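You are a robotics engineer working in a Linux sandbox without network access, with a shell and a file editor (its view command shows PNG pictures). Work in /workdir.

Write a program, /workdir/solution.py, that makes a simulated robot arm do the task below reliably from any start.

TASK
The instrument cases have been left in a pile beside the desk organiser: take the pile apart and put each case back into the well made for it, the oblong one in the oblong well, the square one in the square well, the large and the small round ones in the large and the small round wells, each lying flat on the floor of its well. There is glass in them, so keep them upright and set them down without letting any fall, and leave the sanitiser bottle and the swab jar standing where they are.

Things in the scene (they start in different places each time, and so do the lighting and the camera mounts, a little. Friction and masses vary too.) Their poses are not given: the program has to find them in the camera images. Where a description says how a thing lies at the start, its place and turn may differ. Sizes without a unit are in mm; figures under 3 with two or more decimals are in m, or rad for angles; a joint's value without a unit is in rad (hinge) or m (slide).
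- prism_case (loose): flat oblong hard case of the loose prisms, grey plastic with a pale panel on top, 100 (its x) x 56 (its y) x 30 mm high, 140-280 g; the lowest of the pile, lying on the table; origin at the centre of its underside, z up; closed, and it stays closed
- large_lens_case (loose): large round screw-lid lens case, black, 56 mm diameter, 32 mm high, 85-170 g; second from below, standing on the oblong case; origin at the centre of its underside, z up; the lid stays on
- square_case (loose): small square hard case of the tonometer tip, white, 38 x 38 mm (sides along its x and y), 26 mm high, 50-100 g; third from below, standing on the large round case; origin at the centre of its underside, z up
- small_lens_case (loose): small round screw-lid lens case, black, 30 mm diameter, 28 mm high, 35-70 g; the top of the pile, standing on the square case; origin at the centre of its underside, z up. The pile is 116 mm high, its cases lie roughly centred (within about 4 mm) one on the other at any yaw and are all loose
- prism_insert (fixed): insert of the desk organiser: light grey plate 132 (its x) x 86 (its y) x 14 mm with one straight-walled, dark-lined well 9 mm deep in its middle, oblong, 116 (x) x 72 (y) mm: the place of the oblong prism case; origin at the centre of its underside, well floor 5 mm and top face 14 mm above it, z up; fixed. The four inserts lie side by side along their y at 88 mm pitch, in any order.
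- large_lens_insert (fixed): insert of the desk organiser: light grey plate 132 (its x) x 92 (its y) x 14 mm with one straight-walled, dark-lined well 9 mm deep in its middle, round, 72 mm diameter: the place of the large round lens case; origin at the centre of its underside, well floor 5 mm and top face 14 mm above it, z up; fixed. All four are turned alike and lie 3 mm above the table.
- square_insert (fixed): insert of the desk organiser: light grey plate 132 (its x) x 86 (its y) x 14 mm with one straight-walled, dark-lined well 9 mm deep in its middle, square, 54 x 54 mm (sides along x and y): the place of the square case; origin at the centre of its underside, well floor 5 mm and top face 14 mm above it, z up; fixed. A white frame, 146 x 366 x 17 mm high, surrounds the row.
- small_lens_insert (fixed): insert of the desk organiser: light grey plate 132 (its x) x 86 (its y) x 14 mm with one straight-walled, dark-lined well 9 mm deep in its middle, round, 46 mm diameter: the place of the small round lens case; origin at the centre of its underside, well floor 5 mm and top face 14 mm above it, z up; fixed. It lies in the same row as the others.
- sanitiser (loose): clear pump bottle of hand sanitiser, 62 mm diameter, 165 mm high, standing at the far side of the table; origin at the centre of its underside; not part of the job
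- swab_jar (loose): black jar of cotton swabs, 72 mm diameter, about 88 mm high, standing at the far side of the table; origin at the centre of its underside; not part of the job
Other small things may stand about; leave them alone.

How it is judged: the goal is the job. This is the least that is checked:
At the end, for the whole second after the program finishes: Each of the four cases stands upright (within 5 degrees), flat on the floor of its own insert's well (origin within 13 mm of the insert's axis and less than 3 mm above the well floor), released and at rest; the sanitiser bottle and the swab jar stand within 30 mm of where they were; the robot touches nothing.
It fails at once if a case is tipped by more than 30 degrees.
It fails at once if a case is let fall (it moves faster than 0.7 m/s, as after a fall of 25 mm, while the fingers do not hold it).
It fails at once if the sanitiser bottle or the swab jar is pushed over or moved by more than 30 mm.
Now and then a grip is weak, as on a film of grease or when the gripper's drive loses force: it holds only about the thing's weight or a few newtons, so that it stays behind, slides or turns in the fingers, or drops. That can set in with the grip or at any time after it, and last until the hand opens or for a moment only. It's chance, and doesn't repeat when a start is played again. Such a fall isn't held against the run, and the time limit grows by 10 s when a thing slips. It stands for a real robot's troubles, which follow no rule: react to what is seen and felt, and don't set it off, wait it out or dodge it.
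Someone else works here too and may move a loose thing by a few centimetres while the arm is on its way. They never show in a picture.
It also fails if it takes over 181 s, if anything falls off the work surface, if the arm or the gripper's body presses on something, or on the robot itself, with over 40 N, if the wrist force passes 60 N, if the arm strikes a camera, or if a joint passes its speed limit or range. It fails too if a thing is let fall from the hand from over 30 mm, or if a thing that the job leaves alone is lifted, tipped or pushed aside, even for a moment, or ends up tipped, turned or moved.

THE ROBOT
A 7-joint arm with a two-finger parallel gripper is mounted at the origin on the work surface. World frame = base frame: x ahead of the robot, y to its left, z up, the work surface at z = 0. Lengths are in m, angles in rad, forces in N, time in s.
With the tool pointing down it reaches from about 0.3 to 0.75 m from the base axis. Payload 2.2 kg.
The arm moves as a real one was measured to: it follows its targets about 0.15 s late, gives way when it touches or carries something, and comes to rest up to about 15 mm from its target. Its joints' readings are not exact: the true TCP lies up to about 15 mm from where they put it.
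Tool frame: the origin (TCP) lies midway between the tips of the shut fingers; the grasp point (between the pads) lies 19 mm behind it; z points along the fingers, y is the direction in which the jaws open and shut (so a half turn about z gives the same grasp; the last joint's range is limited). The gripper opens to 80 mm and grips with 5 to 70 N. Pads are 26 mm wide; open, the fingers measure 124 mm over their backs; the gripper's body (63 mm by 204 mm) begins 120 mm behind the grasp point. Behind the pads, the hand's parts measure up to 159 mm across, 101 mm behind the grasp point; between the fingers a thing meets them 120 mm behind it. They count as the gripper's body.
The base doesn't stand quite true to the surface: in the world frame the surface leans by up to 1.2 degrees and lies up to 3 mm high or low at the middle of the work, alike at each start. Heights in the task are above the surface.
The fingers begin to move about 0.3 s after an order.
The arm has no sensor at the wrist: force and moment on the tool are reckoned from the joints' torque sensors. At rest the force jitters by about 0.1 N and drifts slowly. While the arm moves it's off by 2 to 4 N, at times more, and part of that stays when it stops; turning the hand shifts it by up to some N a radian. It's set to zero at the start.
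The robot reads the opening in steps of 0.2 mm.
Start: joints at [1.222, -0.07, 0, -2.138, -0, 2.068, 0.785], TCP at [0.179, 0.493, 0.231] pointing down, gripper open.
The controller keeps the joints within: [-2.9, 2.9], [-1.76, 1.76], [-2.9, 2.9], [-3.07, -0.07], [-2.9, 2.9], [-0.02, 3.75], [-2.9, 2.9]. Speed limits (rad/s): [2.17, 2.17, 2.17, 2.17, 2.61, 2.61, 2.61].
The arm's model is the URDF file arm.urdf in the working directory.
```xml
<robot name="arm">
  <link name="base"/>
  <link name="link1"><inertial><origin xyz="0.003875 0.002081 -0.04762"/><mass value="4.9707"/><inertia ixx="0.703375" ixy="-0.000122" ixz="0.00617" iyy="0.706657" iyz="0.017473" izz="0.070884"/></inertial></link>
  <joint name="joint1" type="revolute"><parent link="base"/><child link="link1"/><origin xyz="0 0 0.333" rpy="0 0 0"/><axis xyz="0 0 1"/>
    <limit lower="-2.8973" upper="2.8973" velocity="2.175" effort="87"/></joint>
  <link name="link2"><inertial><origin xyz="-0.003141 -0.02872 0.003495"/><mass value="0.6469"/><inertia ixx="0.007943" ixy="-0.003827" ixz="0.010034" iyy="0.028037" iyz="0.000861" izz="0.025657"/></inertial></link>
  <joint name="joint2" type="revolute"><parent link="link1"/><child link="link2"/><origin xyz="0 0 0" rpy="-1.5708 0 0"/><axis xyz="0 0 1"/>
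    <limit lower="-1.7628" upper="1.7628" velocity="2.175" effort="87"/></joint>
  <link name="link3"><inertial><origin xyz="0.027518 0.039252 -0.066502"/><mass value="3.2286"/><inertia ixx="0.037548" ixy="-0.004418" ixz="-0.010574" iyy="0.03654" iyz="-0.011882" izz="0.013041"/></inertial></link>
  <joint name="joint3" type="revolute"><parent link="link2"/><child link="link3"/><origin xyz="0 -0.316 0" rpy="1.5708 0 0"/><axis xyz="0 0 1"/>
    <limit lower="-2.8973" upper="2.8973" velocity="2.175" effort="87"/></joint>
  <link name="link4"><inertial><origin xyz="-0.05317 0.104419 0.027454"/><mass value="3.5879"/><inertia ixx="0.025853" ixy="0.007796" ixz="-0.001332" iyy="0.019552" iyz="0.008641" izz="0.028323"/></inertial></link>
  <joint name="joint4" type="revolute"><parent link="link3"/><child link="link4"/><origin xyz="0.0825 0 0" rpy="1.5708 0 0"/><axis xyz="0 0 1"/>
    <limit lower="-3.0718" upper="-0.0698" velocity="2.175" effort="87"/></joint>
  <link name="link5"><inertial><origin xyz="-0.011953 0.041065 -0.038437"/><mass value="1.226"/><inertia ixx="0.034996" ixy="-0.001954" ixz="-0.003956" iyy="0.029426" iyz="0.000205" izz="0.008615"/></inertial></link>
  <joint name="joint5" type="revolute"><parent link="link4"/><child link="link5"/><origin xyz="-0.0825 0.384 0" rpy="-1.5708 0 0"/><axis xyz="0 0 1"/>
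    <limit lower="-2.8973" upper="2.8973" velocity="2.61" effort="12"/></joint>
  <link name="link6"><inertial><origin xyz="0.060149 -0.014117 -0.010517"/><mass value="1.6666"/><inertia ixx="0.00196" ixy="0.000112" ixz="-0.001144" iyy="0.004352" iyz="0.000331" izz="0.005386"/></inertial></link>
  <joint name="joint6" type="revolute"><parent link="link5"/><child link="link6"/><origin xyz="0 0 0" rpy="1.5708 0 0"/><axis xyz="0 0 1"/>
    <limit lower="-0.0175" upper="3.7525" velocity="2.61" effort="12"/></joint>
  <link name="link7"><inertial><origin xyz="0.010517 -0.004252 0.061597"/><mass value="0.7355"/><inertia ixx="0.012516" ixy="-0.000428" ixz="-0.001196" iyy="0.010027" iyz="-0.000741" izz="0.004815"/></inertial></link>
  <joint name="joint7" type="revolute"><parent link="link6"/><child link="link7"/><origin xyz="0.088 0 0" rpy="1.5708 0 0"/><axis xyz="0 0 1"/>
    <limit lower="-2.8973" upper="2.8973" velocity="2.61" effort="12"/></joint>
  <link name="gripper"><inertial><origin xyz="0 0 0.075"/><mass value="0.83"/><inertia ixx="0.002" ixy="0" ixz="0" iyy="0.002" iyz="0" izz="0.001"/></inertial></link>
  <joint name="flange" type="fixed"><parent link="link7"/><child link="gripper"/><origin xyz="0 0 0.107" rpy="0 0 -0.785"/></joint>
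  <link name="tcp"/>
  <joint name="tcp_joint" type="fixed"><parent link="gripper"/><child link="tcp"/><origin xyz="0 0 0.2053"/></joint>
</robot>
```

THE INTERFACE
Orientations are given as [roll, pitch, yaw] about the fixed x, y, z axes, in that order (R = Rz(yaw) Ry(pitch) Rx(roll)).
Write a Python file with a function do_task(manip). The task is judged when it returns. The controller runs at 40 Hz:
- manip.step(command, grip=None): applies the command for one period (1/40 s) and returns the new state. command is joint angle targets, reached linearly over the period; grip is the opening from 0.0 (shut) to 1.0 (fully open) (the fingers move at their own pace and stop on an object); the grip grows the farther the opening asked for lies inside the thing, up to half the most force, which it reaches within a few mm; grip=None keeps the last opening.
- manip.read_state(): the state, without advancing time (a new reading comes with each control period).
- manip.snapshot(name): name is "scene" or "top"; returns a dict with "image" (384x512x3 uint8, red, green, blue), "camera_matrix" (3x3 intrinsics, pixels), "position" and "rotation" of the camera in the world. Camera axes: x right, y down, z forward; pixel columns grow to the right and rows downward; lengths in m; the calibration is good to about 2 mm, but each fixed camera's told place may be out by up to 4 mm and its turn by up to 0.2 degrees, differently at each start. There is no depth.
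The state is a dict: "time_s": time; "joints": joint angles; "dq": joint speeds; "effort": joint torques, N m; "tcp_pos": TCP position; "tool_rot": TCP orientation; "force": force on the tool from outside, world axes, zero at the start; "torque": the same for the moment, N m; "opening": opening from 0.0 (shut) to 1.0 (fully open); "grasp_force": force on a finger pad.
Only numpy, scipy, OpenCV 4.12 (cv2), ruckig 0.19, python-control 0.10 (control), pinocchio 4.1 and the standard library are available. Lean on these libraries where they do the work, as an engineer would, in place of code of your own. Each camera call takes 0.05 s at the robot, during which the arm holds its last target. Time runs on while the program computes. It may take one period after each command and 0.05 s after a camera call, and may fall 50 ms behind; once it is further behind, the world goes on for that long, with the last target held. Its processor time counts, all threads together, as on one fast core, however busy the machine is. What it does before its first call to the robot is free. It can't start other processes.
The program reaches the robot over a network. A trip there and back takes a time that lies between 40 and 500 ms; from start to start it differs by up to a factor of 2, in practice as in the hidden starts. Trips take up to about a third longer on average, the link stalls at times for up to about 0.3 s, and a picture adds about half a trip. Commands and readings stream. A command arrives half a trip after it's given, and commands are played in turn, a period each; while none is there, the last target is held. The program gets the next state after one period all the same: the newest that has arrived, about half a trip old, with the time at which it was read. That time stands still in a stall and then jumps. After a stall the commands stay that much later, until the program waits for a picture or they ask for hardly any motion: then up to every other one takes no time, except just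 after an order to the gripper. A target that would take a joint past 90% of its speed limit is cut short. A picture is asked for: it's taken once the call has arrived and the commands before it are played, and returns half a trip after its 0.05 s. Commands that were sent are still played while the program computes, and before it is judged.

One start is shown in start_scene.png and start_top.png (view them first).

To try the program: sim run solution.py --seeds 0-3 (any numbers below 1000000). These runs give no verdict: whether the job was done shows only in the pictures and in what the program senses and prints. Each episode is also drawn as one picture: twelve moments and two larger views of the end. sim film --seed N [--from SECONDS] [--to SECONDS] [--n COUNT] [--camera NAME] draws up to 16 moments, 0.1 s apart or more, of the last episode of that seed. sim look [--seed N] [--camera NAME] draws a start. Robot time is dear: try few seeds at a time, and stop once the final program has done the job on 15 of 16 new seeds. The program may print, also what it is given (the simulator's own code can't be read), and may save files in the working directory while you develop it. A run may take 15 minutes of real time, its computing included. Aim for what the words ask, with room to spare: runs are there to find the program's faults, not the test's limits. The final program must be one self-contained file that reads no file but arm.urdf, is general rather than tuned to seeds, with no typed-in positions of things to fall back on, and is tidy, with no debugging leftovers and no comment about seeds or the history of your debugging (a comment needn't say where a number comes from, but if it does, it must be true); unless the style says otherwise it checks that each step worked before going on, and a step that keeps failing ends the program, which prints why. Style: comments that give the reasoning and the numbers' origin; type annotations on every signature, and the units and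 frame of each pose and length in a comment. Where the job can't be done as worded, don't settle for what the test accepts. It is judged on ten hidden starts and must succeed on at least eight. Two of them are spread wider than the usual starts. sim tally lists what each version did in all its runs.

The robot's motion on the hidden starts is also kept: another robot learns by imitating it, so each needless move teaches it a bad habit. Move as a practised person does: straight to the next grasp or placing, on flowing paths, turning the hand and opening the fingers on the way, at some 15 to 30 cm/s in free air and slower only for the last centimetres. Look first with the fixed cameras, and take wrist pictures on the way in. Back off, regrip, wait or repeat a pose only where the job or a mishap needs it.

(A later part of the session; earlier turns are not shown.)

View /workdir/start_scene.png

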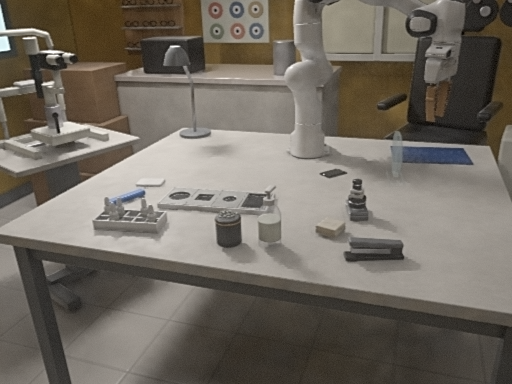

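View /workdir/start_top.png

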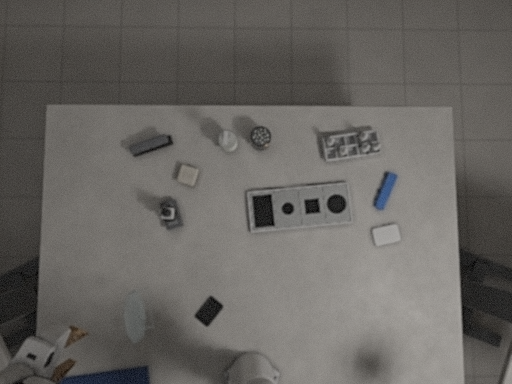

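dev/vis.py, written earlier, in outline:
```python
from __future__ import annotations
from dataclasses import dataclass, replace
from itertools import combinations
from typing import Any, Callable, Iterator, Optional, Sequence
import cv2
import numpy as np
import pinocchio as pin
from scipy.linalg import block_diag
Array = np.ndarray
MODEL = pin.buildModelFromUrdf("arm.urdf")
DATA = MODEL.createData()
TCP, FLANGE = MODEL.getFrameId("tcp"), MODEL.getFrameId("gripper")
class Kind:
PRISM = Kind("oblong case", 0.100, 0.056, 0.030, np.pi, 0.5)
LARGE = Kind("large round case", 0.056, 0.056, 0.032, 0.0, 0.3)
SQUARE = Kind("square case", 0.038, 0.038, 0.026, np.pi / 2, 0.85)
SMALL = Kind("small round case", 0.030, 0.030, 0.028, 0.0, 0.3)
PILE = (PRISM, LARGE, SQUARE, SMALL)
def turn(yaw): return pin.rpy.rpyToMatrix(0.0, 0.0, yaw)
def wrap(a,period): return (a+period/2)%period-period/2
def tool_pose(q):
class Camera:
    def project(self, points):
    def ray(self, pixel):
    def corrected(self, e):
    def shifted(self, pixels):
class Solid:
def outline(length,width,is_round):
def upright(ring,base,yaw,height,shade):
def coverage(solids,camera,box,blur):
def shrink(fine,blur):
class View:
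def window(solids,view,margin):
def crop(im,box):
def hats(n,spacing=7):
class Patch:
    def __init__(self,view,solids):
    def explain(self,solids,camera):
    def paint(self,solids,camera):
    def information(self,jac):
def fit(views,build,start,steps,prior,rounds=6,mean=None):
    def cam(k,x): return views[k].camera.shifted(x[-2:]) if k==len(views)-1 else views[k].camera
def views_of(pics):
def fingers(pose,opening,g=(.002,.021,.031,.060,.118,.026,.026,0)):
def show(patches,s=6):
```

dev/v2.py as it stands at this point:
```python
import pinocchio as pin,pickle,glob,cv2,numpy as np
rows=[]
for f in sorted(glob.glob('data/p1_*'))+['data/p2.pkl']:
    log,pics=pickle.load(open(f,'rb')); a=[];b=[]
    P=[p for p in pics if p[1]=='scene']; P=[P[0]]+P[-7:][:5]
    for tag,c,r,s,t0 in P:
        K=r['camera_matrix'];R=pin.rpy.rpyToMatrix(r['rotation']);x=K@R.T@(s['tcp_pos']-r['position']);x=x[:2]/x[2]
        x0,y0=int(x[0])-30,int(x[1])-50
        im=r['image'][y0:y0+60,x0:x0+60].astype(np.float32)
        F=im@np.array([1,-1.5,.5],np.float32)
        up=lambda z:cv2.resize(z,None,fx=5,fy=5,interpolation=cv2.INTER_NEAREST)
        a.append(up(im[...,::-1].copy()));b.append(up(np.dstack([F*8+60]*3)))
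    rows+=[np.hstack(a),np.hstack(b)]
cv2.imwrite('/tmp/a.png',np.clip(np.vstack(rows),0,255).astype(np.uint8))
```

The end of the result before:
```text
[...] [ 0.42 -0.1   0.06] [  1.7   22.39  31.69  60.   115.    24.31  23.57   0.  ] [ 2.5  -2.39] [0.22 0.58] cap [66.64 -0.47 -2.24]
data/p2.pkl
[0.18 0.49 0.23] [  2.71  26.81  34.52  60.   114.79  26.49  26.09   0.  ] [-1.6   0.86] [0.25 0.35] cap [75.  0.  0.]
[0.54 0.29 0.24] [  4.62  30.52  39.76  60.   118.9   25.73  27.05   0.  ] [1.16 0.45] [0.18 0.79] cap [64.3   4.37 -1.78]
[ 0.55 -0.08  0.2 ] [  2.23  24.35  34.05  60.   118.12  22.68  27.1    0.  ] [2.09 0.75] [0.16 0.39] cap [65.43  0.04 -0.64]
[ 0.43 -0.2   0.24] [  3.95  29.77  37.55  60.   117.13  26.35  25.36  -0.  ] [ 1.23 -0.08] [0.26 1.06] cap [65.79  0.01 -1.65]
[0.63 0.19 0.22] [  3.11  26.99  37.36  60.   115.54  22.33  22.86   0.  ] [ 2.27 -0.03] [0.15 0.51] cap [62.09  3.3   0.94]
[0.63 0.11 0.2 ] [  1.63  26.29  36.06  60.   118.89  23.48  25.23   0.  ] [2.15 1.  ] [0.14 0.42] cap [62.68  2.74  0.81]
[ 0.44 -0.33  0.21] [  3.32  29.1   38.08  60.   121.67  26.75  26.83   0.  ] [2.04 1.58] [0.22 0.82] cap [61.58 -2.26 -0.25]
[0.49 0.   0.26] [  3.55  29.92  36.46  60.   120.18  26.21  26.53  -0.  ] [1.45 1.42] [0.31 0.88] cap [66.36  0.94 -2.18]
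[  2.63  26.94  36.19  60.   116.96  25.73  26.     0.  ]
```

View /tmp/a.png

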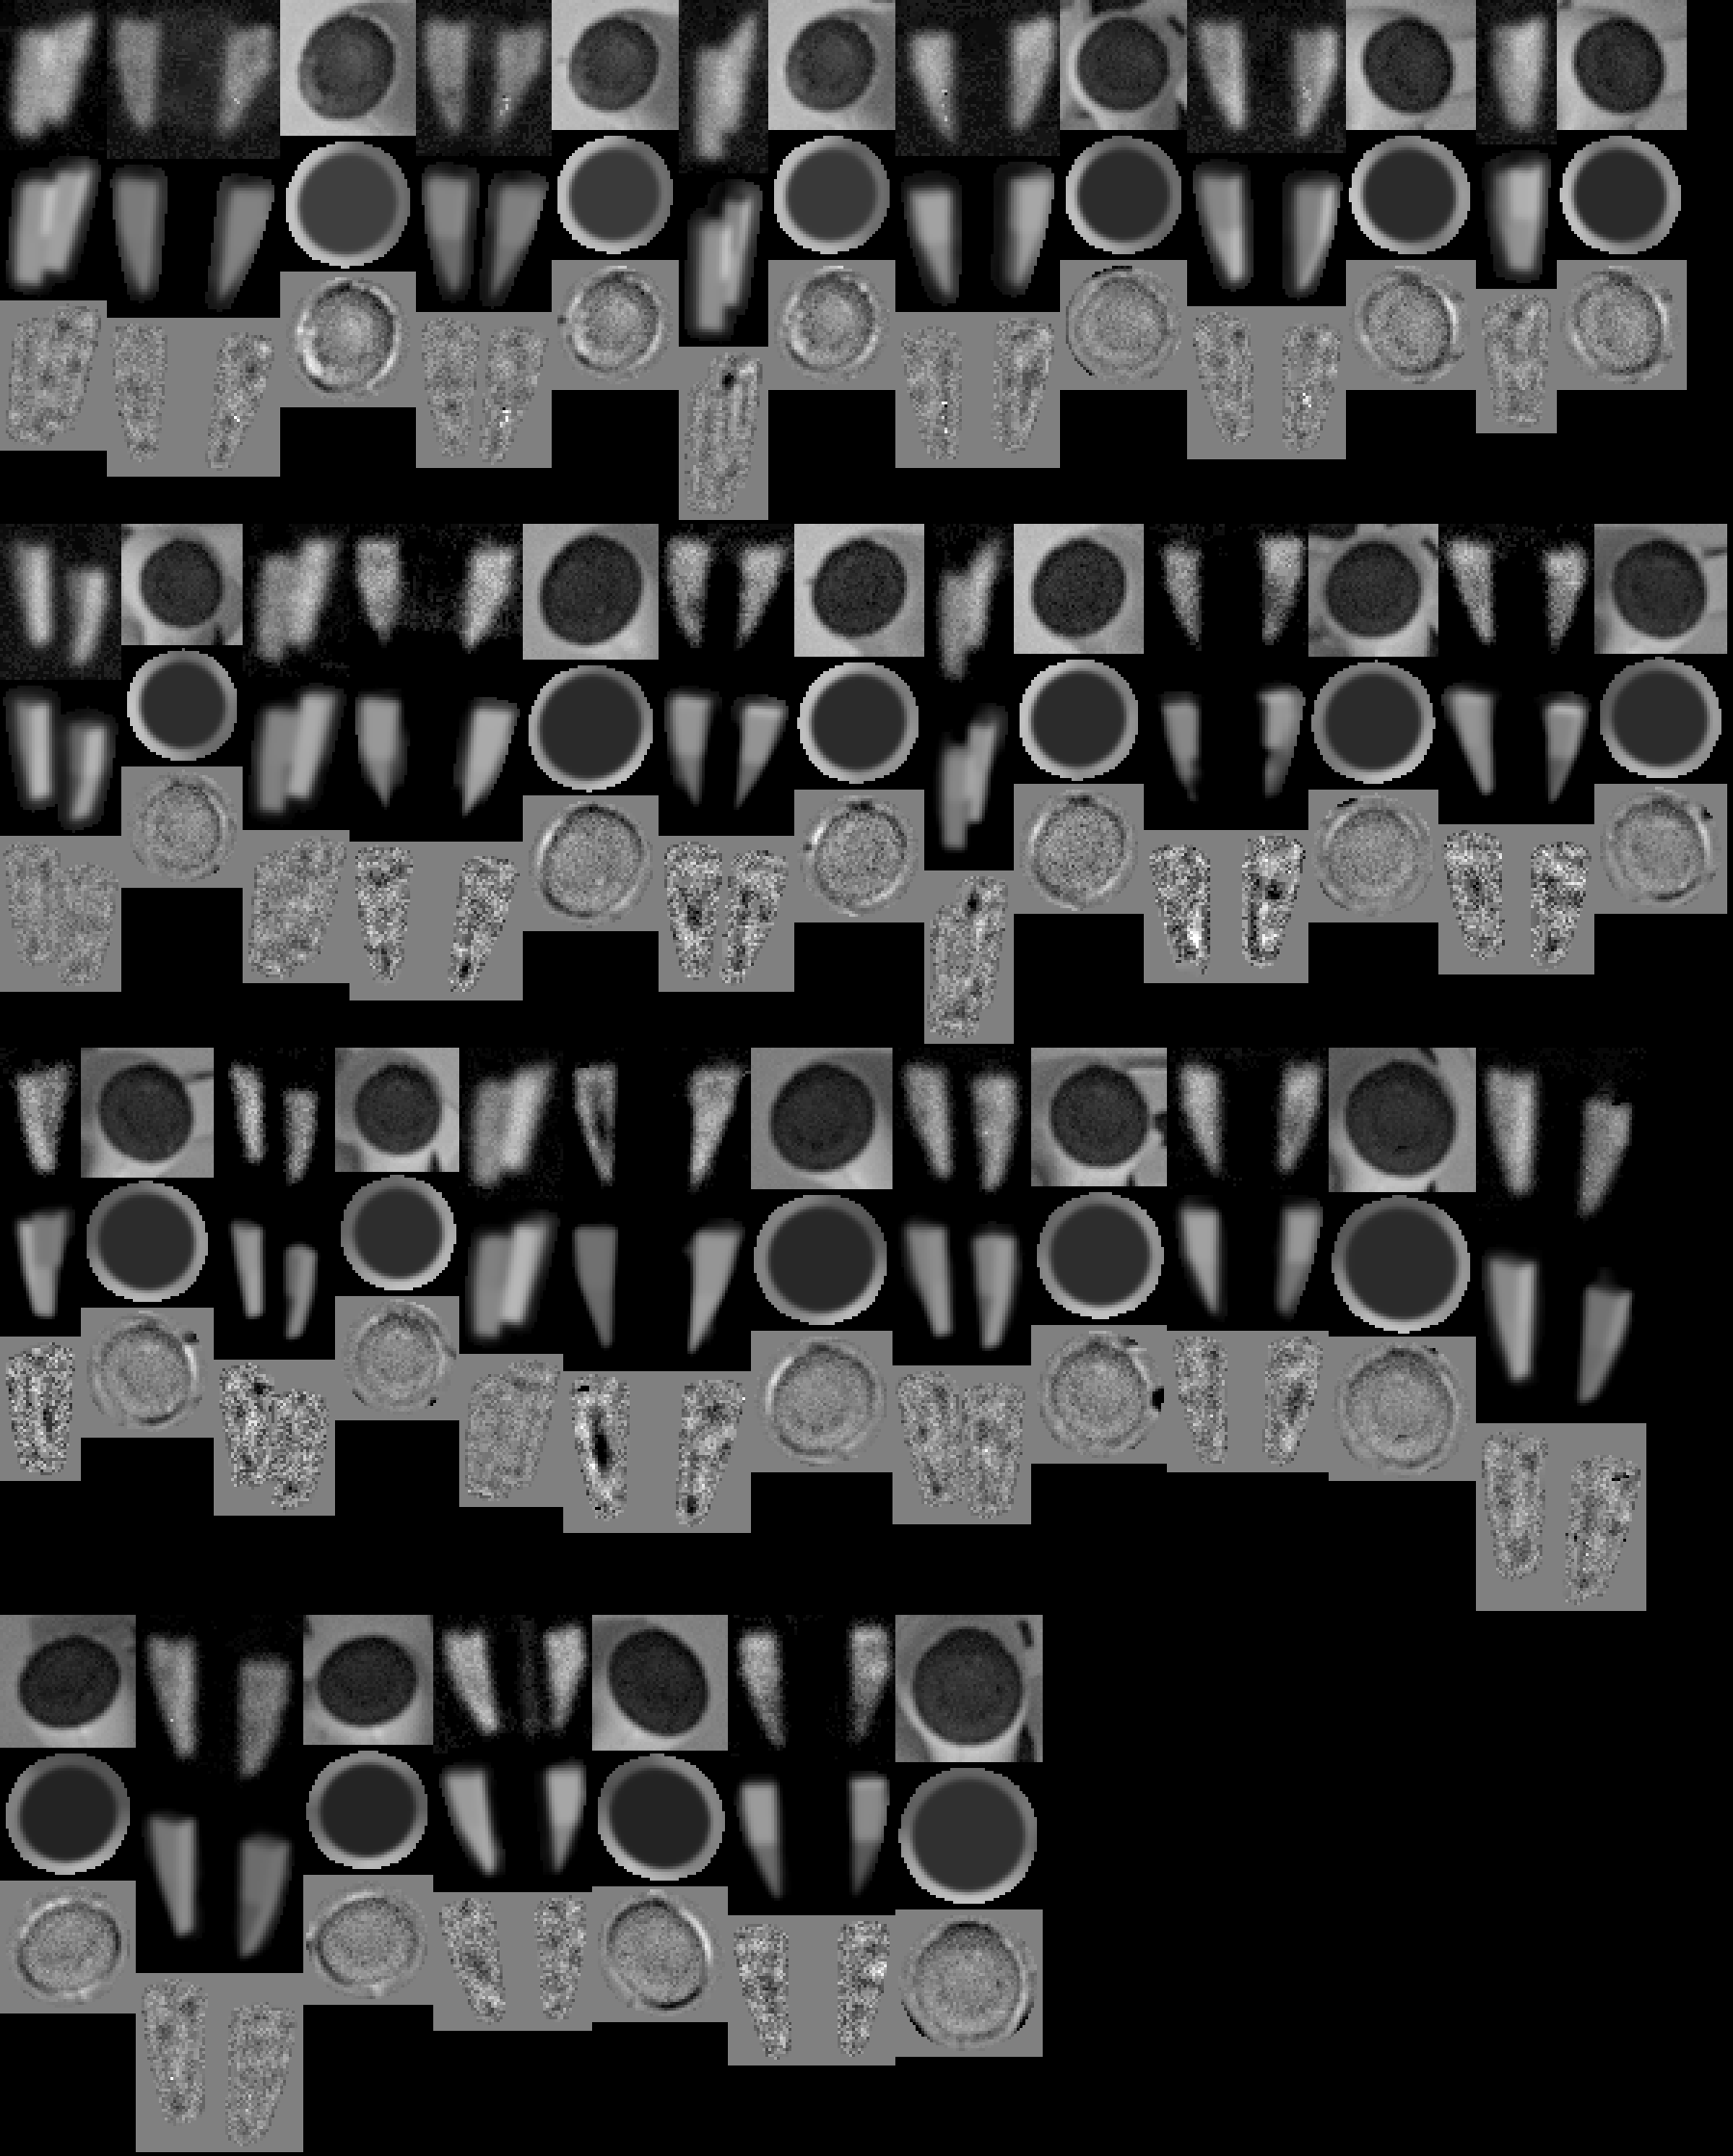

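```bash
cd /workdir; cat > dev/t_cap.py <<'E'
import sys; sys.path.insert(0,'dev')
from vis import *
import pickle,glob,time
np.set_printoptions(precision=2,suppress=True,linewidth=200)
from scipy.optimize import least_squares
from scipy.ndimage import map_coordinates
obs=[]
for n,f in enumerate(sorted(glob.glob('data/p1_*'))+['data/p2.pkl']):
    log,pics=pickle.load(open(f,'rb'))
    for i in range(0,len(pics),2):
        if pics[i][0]=='start': continue
        V=views_of(pics[i:i+2]); s=pics[i+1][3]; vt=V['top']
        pin.forwardKinematics(MODEL,DATA,s['joints']); J=DATA.oMi[6].copy()
        c=vt.camera.project(J.act(np.array([.088,.075,0])))
        for it in range(3):
            a=np.arange(72)*np.pi/36; r=np.arange(11,24,.1)
            g=map_coordinates(cv2.GaussianBlur(vt.image,(0,0),.6),[c[1]+np.sin(a)[:,None]*r,c[0]+np.cos(a)[:,None]*r],order=3)
            d=np.gradient(g,axis=1); k=d.argmax(1); P=c+np.c_[np.cos(a),np.sin(a)]*r[k][:,None]; c=np.array(cv2.fitEllipse(P.astype(np.float32))[0])
        obs.append((n,J,vt.camera,P))
def res(x):
    cx,cy,tilt,a,b=x[:5];out=[]
    for k,(n,J,cam,P) in enumerate(obs):
        o=J.actInv(cam.position)-[cx,cy,0]
        rays=np.array([J.rotation.T@cam.ray(p-x[5+2*k:7+2*k]) for p in P])
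        u=np.array([np.cos(tilt),np.sin(tilt),0]);nn=np.array([-np.sin(tilt),np.cos(tilt),0])
        X=o+rays*(-(o@nn)/(rays@nn))[:,None]
        out.append((np.hypot(X@u/a,X[:,2]/b)-1)*16)
    S=x[5:].reshape(-1,2);N=np.array([o[0] for o in obs]);M=np.array([S[N==n].mean(0) for n in N])
    return np.r_[np.concatenate(out),(S-M).ravel()*.5,M.ravel()*.1]
r=least_squares(res,np.r_[.088,.075,-.2,.032,.032,np.zeros(2*len(obs))],loss='soft_l1',f_scale=.3,x_scale='jac')
print(r.x[:5]*1000,np.median(abs(r.fun))); print(r.x[5:].reshape(-1,2))
E
OMP_NUM_THREADS=1 python dev/t_cap.py
```

```bash
cd /workdir; cat > dev/t_pile.py <<'E'
import sys; sys.path.insert(0,'dev')
from vis import *
from itertools import permutations
import pickle,glob,time
np.set_printoptions(precision=2,suppress=True,linewidth=200)
def lift(cam,px,z):
    r=cam.ray(px); return cam.position+r*(z-cam.position[2])/r[2]
def blobs(v,ratio):
    g=cv2.GaussianBlur(v.image,(0,0),1); bg=cv2.morphologyEx(g,cv2.MORPH_CLOSE,np.ones((41,41),np.uint8))
    n,lab,st,cen=cv2.connectedComponentsWithStats((g<ratio*bg).astype(np.uint8))
    out=[]
    for s,c in zip(st[1:],cen[1:]):
        p=lift(v.camera,c,PLATE); a=s[4]*((v.camera.position[2]-PLATE)/v.camera.matrix[0,0])**2
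        if 4e-4<a<.02 and .25<np.hypot(*p[:2])<.85 and p[0]>.1: out.append((p,a))
    return out
def stack(x,kinds):
    z=0;S=[]
    for k,p in zip(kinds,x[:-2].reshape(-1,3)):
        S.append(upright(outline(k.length,k.width,not k.period),np.r_[p[:2],z],p[2],k.height,k.shade)); z+=k.height
        if k is PRISM: S.append(upright(outline(.080,.036,False),np.r_[p[:2],z],p[2],0,.65))
    return S
def match(v,solids,pts):
    box=window(solids,v,3); lab=coverage(solids,v.camera,box,0)
    t=np.ones(256,np.float32); t[1:1+7*len(solids)]=np.repeat([s.shade for s in solids],7)
    T=shrink(cv2.LUT(lab,t),v.blur+.3)
    sh=v.camera.project(pts)-v.camera.project(pts[len(pts)//2]); m=int(np.abs(sh).max())+2
    area=cv2.getRectSubPix(v.image,(box[2]+2*m,box[3]+2*m),(box[0]+(box[2]-1)/2,box[1]+(box[3]-1)/2))
    R=cv2.matchTemplate(area,T,cv2.TM_CCOEFF_NORMED)
    return cv2.remap(R,(sh[None]+m).astype(np.float32),None,cv2.INTER_LINEAR)[0]
ims=[]
for f in sorted(glob.glob('data/s??.pkl')):
    log,pics=pickle.load(open(f,'rb')); V=views_of(pics); vs=[V['top'],V['scene']]
    t0=time.process_time()
    B=blobs(vs[0],.6); best=(9,)
    areas=np.array([(k.length+.016)*(k.width+.016)*(1 if k.period else np.pi/4) for k in PILE])
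    for (a,_),(b,_) in combinations(B,2):
        if abs(np.linalg.norm(a-b)-3*PITCH)>.015: continue
        row=[min(B,key=lambda o:np.linalg.norm(o[0]-(a+(b-a)*i/3))) for i in range(4)]
        miss=max(np.linalg.norm(o[0]-(a+(b-a)*i/3)) for i,o in enumerate(row))
        row.sort(key=lambda o:-o[1]); c=miss/.01+np.abs(np.log(np.array([o[1] for o in row])/areas)).max()/.5
        if c<best[0]: best=(c,row,np.arctan2(*(b-a)[1::-1])-np.pi/2)
    W=np.array([o[0] for o in best[1]]); yaw=wrap(best[2],np.pi)
    def wells(x): return [upright(outline(k.length+.016,k.width+.016,not k.period),np.r_[x[2*i:2*i+2],PLATE],x[8],0,.3) for i,k in enumerate(PILE)]
    x,cov,c,P=fit(vs,wells,np.r_[W[:,:2].ravel(),yaw,0,0],np.r_[np.ones(8)*.0015,.03,.6,.6],np.diag(1/np.r_[np.ones(8)*.005,.1,3,3]**2),9)
    w=x[:8].reshape(4,2); loc=(w-w.mean(0))@turn(x[8])[:2,:2]*1000
    print(f,'%.2f'%best[0],len(B),w.mean(0),'yaw %.2f'%x[8],loc.T.ravel().round(1),x[9:],'t %.2f'%(time.process_time()-t0))
    sh=x[9:]
    t0=time.process_time()
    g=np.stack(np.meshgrid(*[np.linspace(-.045,.045,31)]*2),-1).reshape(-1,2); res=[]
    v2=[vs[0],replace(vs[1],camera=vs[1].camera.shifted(sh))]
    for p,a in blobs(vs[0],.72):
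        if np.linalg.norm(W-p,axis=1).min()<.03: continue
        pts=np.c_[g+p[:2],np.full(len(g),.04)]; r=[]
        for y in np.arange(8)*np.pi/8:
            S=stack(np.r_[np.tile(np.r_[p[:2],y],4),0,0],PILE); sc=sum(match(v,S,pts) for v in v2)/2
            r.append((sc.max(),*pts[sc.argmax(),:2],y))
        res.append(max(r))
    res.sort(reverse=True); t1=time.process_time()
    x0=np.r_[np.tile(res[0][1:],4),sh]
    D=np.zeros((6,14))
    for i in range(3):
        for j in range(2): D[2*i+j,3*i+j]=1;D[2*i+j,3*i+3+j]=-1
    prior=D.T@D/.003**2+np.diag(1/np.r_[np.tile([.02,.02,1],4),1,1]**2)
    st=np.r_[np.tile([.0015,.0015,.08],4),.6,.6]
    x,cov,c,P=fit(vs,lambda x:stack(x,PILE),x0,st,prior,3)
    cs=[]
    for y in np.arange(6)*np.pi/12:
        x[8]=y; cs.append(sum(p.explain(stack(x,PILE),v.camera.shifted(x[-2:]*k)) for k,(p,v) in enumerate(zip(P,vs))))
    x[8]=x0[8]=np.argmin(cs)*np.pi/12
    x,cov,c,P=fit(vs,lambda x:stack(x,PILE),x,st,prior,6,x0)
    print('    ',np.array([r[0] for r in res[:3]]),len(res),np.array(res[0][1:]),((x[:12].reshape(4,3)[:,:2]-res[0][1:3])*1000).ravel().round(1),x[[2,8]],x[-2:],np.sqrt(np.diag(cov))[[0,1,9,10,8]]*1000,'t %.2f %.2f'%(t1-t0,time.process_time()-t1))
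    ims+=show(P,3)
sheet(ims,'/tmp/a.png')
E
OMP_NUM_THREADS=1 python dev/t_pile.py
```

View /tmp/a.png

```text
[  88.18   70.39 -227.62   34.13   33.01] 0.16611643691358324
[[-1.75  0.66]
 [-1.48  0.66]
 [-1.54  0.7 ]
 [-1.69  0.91]
 [-2.46  1.15]
 [-2.46  1.11]
 [-1.82  1.23]
 [ 0.1  -3.01]
 [ 0.22 -2.22]
 [ 0.08 -2.22]
 [ 0.26 -1.84]
 [-0.12 -1.49]
 [-0.09 -1.51]
 [ 0.18 -1.23]
 [ 1.22 -1.11]
 [ 1.39 -0.3 ]
 [ 1.37 -0.47]
 [ 1.13 -0.78]
 [ 1.2  -0.68]
 [ 1.22 -0.32]
 [ 1.28 -0.74]]
```

```text
data/s02.pkl 0.33 12 [0.55 0.24] yaw -0.15 [   0.2    0.3   -0.2   -0.3  132.3 -132.4  -43.7   43.8] [ 0.72 -0.76] t 0.25
Traceback (most recent call last):
  File "/workdir/dev/t_pile.py", line 65, in <module>
    x,cov,c,P=fit(vs,lambda x:stack(x,PILE),x0,st,prior,3)
              ~~~^^^^^^^^^^^^^^^^^^^^^^^^^^^^^^^^^^^^^^^^^
  File "/workdir/dev/vis.py", line 167, in fit
    patches=[Patch(replace(v,camera=cam(k,x)),build(x)) for k,v in enumerate(views)]
             ~~~~~^^^^^^^^^^^^^^^^^^^^^^^^^^^^^^^^^^^^^
  File "/workdir/dev/vis.py", line 126, in __init__
    self.field=(rows[self.use//box[2],:,None]*cols[self.use%box[2],None,:]).reshape(len(self.use),-1)
               ~~~~~~~~~~~~~~~~~~~~~~~~~~~~~~~~~~~~~~~~~~~~~~~~~~~~~~~~~~~~~~~~~~~~^^^^^^^^^^^^^^^^^^
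ValueError: cannot reshape array of size 0 into shape (0,newaxis)
```

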